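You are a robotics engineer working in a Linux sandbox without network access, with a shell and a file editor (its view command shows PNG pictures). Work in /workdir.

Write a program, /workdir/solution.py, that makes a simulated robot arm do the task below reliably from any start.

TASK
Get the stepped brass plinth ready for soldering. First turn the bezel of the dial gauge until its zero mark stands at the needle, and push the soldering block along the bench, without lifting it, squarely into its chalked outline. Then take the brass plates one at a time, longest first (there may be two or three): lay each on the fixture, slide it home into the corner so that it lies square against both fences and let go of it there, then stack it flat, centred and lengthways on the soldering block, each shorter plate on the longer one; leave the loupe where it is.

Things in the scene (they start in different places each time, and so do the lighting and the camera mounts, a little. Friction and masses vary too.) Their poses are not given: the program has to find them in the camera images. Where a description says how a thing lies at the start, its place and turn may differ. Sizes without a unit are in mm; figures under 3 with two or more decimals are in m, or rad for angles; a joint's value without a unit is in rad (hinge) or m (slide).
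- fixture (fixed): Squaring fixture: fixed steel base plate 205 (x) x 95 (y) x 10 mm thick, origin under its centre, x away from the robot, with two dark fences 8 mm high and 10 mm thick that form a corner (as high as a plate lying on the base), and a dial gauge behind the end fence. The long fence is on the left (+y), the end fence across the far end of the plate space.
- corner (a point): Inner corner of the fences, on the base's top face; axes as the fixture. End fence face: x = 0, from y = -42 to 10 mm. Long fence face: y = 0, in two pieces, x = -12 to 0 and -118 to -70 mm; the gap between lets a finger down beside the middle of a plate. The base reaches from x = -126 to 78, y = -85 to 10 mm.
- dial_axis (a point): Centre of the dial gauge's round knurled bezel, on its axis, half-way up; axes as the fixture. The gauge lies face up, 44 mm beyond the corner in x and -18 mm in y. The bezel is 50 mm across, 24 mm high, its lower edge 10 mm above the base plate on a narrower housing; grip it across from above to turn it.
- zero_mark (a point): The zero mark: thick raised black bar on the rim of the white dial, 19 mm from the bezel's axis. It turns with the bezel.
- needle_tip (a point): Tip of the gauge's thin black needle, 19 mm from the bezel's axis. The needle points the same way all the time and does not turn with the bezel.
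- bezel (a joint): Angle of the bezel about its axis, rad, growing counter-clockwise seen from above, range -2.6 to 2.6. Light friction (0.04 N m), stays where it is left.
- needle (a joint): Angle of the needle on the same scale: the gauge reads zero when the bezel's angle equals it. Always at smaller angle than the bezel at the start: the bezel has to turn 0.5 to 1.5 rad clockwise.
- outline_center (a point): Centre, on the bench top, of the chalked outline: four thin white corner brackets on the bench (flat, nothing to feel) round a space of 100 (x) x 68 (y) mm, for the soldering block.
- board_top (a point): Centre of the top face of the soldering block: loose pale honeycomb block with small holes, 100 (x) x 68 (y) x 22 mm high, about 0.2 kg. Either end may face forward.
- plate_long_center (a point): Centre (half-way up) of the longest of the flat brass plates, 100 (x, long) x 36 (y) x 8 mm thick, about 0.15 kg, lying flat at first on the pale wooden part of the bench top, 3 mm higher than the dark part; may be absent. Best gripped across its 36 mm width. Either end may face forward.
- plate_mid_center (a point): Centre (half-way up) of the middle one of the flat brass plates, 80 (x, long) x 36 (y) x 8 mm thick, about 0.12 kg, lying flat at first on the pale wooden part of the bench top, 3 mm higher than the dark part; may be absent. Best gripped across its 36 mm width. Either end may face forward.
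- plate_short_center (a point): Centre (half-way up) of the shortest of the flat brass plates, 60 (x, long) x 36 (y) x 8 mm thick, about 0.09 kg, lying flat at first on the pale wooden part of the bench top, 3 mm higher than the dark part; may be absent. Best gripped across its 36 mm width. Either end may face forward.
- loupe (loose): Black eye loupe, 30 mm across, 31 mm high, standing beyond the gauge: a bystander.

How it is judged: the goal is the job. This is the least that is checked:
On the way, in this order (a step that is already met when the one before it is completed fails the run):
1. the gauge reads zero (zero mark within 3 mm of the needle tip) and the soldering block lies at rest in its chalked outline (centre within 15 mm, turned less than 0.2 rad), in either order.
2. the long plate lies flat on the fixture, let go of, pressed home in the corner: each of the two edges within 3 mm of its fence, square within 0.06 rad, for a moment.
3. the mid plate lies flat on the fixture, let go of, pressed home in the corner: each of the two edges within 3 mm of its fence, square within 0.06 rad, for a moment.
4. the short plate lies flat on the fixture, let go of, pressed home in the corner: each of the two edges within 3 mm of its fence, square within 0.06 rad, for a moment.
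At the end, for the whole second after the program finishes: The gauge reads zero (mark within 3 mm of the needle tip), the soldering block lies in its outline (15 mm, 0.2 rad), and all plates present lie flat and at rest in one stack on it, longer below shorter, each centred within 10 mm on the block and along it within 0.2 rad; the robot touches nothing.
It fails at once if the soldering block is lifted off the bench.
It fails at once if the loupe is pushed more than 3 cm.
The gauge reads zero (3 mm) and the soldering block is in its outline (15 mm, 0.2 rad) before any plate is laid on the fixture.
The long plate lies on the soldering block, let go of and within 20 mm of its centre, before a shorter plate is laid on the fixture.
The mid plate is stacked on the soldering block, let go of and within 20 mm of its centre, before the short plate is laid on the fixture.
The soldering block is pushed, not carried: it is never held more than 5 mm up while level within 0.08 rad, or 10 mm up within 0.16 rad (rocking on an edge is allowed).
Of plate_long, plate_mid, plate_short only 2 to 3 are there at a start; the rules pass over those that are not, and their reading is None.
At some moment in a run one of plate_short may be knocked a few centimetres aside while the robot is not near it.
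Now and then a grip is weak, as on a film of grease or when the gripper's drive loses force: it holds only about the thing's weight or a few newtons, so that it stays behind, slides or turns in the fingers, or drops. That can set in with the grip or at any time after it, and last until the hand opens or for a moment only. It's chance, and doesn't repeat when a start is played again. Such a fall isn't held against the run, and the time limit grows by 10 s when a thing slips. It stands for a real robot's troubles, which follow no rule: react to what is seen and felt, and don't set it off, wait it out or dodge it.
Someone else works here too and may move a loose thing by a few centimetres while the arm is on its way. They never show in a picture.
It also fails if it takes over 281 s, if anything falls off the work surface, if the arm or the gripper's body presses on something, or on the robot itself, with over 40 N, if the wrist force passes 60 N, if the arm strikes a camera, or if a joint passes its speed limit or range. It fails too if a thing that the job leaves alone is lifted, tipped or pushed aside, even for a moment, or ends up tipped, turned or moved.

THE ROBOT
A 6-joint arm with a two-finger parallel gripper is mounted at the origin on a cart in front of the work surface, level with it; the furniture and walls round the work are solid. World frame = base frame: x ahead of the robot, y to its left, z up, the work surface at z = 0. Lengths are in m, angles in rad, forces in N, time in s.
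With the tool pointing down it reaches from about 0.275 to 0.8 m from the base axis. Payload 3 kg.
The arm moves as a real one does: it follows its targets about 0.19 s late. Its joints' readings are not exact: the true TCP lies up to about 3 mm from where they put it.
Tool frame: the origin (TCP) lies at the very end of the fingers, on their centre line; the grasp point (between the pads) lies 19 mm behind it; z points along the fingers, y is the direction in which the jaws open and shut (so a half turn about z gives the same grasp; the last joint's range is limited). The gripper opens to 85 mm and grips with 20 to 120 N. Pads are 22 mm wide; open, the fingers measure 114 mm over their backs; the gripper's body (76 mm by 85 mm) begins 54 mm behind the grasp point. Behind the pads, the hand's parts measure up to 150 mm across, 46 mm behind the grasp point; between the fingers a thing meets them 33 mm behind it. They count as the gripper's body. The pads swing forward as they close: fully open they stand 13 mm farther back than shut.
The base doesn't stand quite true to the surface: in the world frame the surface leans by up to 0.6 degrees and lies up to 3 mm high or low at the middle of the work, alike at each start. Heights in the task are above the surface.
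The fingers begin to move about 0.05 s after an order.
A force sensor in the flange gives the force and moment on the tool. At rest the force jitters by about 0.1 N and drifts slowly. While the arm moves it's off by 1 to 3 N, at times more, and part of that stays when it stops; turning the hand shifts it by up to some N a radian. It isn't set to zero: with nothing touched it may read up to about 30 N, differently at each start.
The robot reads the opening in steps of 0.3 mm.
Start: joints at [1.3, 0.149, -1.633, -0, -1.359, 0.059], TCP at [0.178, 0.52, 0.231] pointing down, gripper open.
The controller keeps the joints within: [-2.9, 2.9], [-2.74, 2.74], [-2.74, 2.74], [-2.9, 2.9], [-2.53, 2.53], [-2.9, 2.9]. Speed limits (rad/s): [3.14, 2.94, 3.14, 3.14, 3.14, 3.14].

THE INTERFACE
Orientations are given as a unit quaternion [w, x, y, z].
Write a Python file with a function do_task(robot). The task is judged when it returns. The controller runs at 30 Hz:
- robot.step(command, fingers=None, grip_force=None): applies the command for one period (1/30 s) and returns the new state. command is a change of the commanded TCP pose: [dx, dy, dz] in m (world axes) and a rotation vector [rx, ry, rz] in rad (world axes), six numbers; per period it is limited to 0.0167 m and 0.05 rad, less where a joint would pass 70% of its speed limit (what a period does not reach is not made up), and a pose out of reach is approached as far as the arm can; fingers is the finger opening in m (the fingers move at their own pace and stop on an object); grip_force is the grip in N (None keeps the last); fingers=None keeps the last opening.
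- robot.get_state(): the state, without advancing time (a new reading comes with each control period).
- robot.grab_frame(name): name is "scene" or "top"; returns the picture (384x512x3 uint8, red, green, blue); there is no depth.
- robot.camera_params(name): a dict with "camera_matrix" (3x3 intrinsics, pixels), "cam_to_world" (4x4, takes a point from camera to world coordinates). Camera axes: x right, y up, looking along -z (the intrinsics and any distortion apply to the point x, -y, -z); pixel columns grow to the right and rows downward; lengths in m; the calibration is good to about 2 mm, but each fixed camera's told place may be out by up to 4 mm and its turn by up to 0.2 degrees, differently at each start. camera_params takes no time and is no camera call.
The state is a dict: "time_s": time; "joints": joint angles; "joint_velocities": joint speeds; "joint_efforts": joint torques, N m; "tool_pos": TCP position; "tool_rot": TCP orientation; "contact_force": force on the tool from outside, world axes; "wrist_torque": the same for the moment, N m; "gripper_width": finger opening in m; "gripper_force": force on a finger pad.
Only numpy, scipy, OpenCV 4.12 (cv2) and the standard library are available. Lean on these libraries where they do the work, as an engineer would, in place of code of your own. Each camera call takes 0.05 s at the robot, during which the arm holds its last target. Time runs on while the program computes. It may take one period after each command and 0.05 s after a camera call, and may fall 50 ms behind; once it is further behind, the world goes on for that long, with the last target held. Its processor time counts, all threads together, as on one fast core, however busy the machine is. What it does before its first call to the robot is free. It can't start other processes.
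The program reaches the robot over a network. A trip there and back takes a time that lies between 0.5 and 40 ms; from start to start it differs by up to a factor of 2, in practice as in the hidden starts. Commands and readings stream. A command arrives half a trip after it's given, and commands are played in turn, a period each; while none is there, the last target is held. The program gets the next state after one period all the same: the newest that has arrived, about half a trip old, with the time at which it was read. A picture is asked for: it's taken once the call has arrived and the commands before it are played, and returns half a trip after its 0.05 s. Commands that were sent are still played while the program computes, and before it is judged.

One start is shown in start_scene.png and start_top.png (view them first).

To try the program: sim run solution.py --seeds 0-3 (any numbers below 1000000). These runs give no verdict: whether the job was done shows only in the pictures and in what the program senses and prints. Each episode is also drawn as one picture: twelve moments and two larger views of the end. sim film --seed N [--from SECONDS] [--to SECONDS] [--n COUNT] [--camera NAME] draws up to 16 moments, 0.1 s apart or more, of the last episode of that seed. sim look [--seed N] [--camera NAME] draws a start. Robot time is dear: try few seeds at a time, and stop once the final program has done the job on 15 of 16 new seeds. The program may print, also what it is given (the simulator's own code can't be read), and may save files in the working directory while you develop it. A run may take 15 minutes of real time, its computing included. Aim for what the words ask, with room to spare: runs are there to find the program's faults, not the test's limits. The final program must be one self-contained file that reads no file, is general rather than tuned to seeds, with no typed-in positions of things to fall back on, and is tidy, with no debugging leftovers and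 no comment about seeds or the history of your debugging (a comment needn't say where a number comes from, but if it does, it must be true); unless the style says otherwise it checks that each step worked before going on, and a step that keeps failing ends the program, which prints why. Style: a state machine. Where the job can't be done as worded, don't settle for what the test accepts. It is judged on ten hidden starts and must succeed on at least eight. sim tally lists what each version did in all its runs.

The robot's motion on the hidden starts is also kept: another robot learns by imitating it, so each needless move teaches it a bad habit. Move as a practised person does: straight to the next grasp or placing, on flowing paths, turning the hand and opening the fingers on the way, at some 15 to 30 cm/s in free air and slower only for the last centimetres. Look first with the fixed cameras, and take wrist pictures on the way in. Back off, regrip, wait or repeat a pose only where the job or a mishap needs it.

View /workdir/start_scene.png

View /workdir/start_top.png

```bash
cd /workdir; ls -la; sim --help; sim run --help; sim look --help; sim film --help; nproc; python3 -V
```

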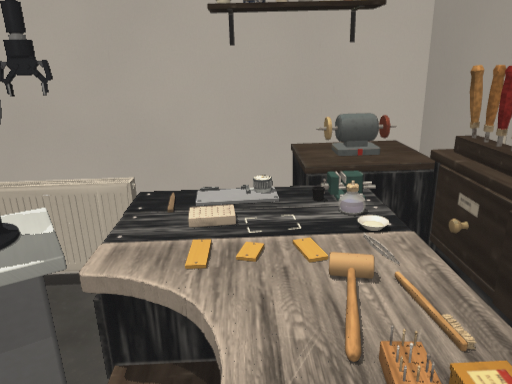

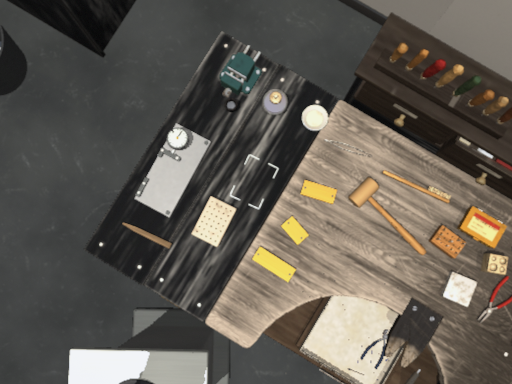

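```text
total 528
drwxr-xr-x  3 agent agent   4096 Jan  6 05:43 .
drwxr-xr-x 23 root  root    4096 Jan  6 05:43 ..
drwxr-xr-x  2 agent agent   4096 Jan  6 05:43 pics
-rw-r--r--  1 agent agent 239741 Jan  1  1970 start_scene.png
-rw-r--r--  1 agent agent 284568 Jan  1  1970 start_top.png
usage: sim [-h] {run,look,film,tally} ...

positional arguments:
  {run,look,film,tally}

options:
  -h, --help            show this help message and exit
usage: sim run [-h] [--seeds SEEDS] [--film] program

positional arguments:
  program

options:
  -h, --help     show this help message and exit
  --seeds SEEDS
  --film
usage: sim look [-h] [--seed SEED] [--camera CAMERA]

options:
  -h, --help       show this help message and exit
  --seed SEED
  --camera CAMERA
usage: sim film [-h] [--seed SEED] [--from START] [--to STOP] [--n N]
                [--camera CAMERA]

options:
  -h, --help       show this help message and exit
  --seed SEED
  --from START
  --to STOP
  --n N
  --camera CAMERA
4
Python 3.13.15
```

```bash
cd /workdir; mkdir -p data; cat > grab.py <<'E'
import numpy as np, pickle, time, os
def do_task(robot):
    d={}
    for n in ("scene","top"):
        d[n]=[robot.grab_frame(n) for _ in range(3)]; d[n+"_p"]=robot.camera_params(n)
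    d["s"]=robot.get_state()
    k=len([f for f in os.listdir("data") if f.startswith("g")])
    pickle.dump(d,open(f"data/g{k}_{int(d['top'][0].sum())%1000}.pkl","wb"))
    np.set_printoptions(precision=4,suppress=True)
    print(d["scene_p"],d["top_p"],d["s"])
E
time sim run grab.py --seeds 0-1; ls data pics; sim tally
```

```text
seed 0: ran (1.79 s)
  peaks (forces smoothed over 0.04 s; joint_speed as a share of its limit): {'wrist_N': 0.04, 'joint_speed': 0.0}
  printed:
    {'camera_matrix': array([[400.0669,   0.    , 255.3723],
           [  0.    , 400.0669, 191.2063],
           [  0.    ,   0.    ,   1.    ]]), 'cam_to_world': array([[ 0.8486,  0.2057, -0.4875,  0.0927],
           [-0.5281,  0.2715, -0.8046, -0.9446],
           [-0.0331,  0.9402,  0.339 ,  0.3426],
           [ 0.    ,  0.    ,  0.    ,  1.    ]])} {'camera_matrix': array([[587.4371,   0.    , 251.9336],
           [  0.    , 587.4371, 197.8448],
           [  0.    ,   0.    ,   1.    ]]), 'cam_to_world': array([[ 0.0041,  0.9948, -0.1016,  0.3917],
           [-1.    ,  0.0046,  0.005 , -0.235 ],
           [ 0.0054,  0.1015,  0.9948,  1.3665],
           [ 0.    ,  0.    ,  0.    ,  1.    ]])} {'time_s': 0.475, 'joints': array([ 1.2999,  0.1496, -1.6335,  0.0001, -1.3595,  0.0589]), 'joint_velocities': array([-0.0001, -0.0006, -0.0002, -0.0003,  0.0009,  0.0005]), 'joint_efforts': array([ -0.181 , -39.0589,  20.1636,  -0.7056,   0.0092,   0.0006]), 'tool_pos': array([0.178 , 0.5201, 0.2308]), 'tool_rot': array([ 0.0003,  0.8136,  0.5814, -0.0004]), 'contact_force': array([ 3.2389,  5.3254, -9.519 ]), 'wrist_torque': array([ 0.13  , -0.1879, -0.049 ]), 'gripper_force': 0.0, 'gripper_width': 0.08534599999999999}
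seed 1: ran (1.72 s)
  peaks (forces smoothed over 0.04 s; joint_speed as a share of its limit): {'wrist_N': 0.04, 'joint_speed': 0.0}
  printed:
    {'camera_matrix': array([[400.0669,   0.    , 255.3723],
           [  0.    , 400.0669, 191.2063],
           [  0.    ,   0.    ,   1.    ]]), 'cam_to_world': array([[ 0.8451,  0.189 , -0.5002,  0.1081],
           [-0.5346,  0.2873, -0.7947, -0.9268],
           [-0.0065,  0.939 ,  0.3438,  0.347 ],
           [ 0.    ,  0.    ,  0.    ,  1.    ]])} {'camera_matrix': array([[587.4371,   0.    , 251.9336],
           [  0.    , 587.4371, 197.8448],
           [  0.    ,   0.    ,   1.    ]]), 'cam_to_world': array([[-0.0193,  0.9969, -0.0768,  0.394 ],
           [-0.9998, -0.0185,  0.0113, -0.2465],
           [ 0.0099,  0.077 ,  0.997 ,  1.3636],
           [ 0.    ,  0.    ,  0.    ,  1.    ]])} {'time_s': 0.4167, 'joints': array([ 1.2999,  0.1496, -1.6336,  0.0001, -1.3595,  0.0589]), 'joint_velocities': array([ 0.0005, -0.0001, -0.0008, -0.0009, -0.0001,  0.0002]), 'joint_efforts': array([ -0.1728, -38.5101,  20.1647,  -0.7083,   0.0032,  -0.0001]), 'tool_pos': array([0.178 , 0.5201, 0.2307]), 'tool_rot': array([ 0.0003,  0.8136,  0.5814, -0.0004]), 'contact_force': array([ 1.0204, -5.3153, -2.6182]), 'wrist_torque': array([-0.0657,  0.0152, -0.0715]), 'gripper_force': 0.0, 'gripper_width': 0.08534599999999999}
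2 run
data:
g0_386.pkl
g1_360.pkl

pics:
version 1, grab.py: 2 runs, on seeds 0-1; peak wrist force 0 N, highest fall 0 mm, largest shift of a thing to be left alone 0 mm
The program as it stands hasn't run.

real	0m6.382s
user	0m0.020s
sys	0m0.020s
```

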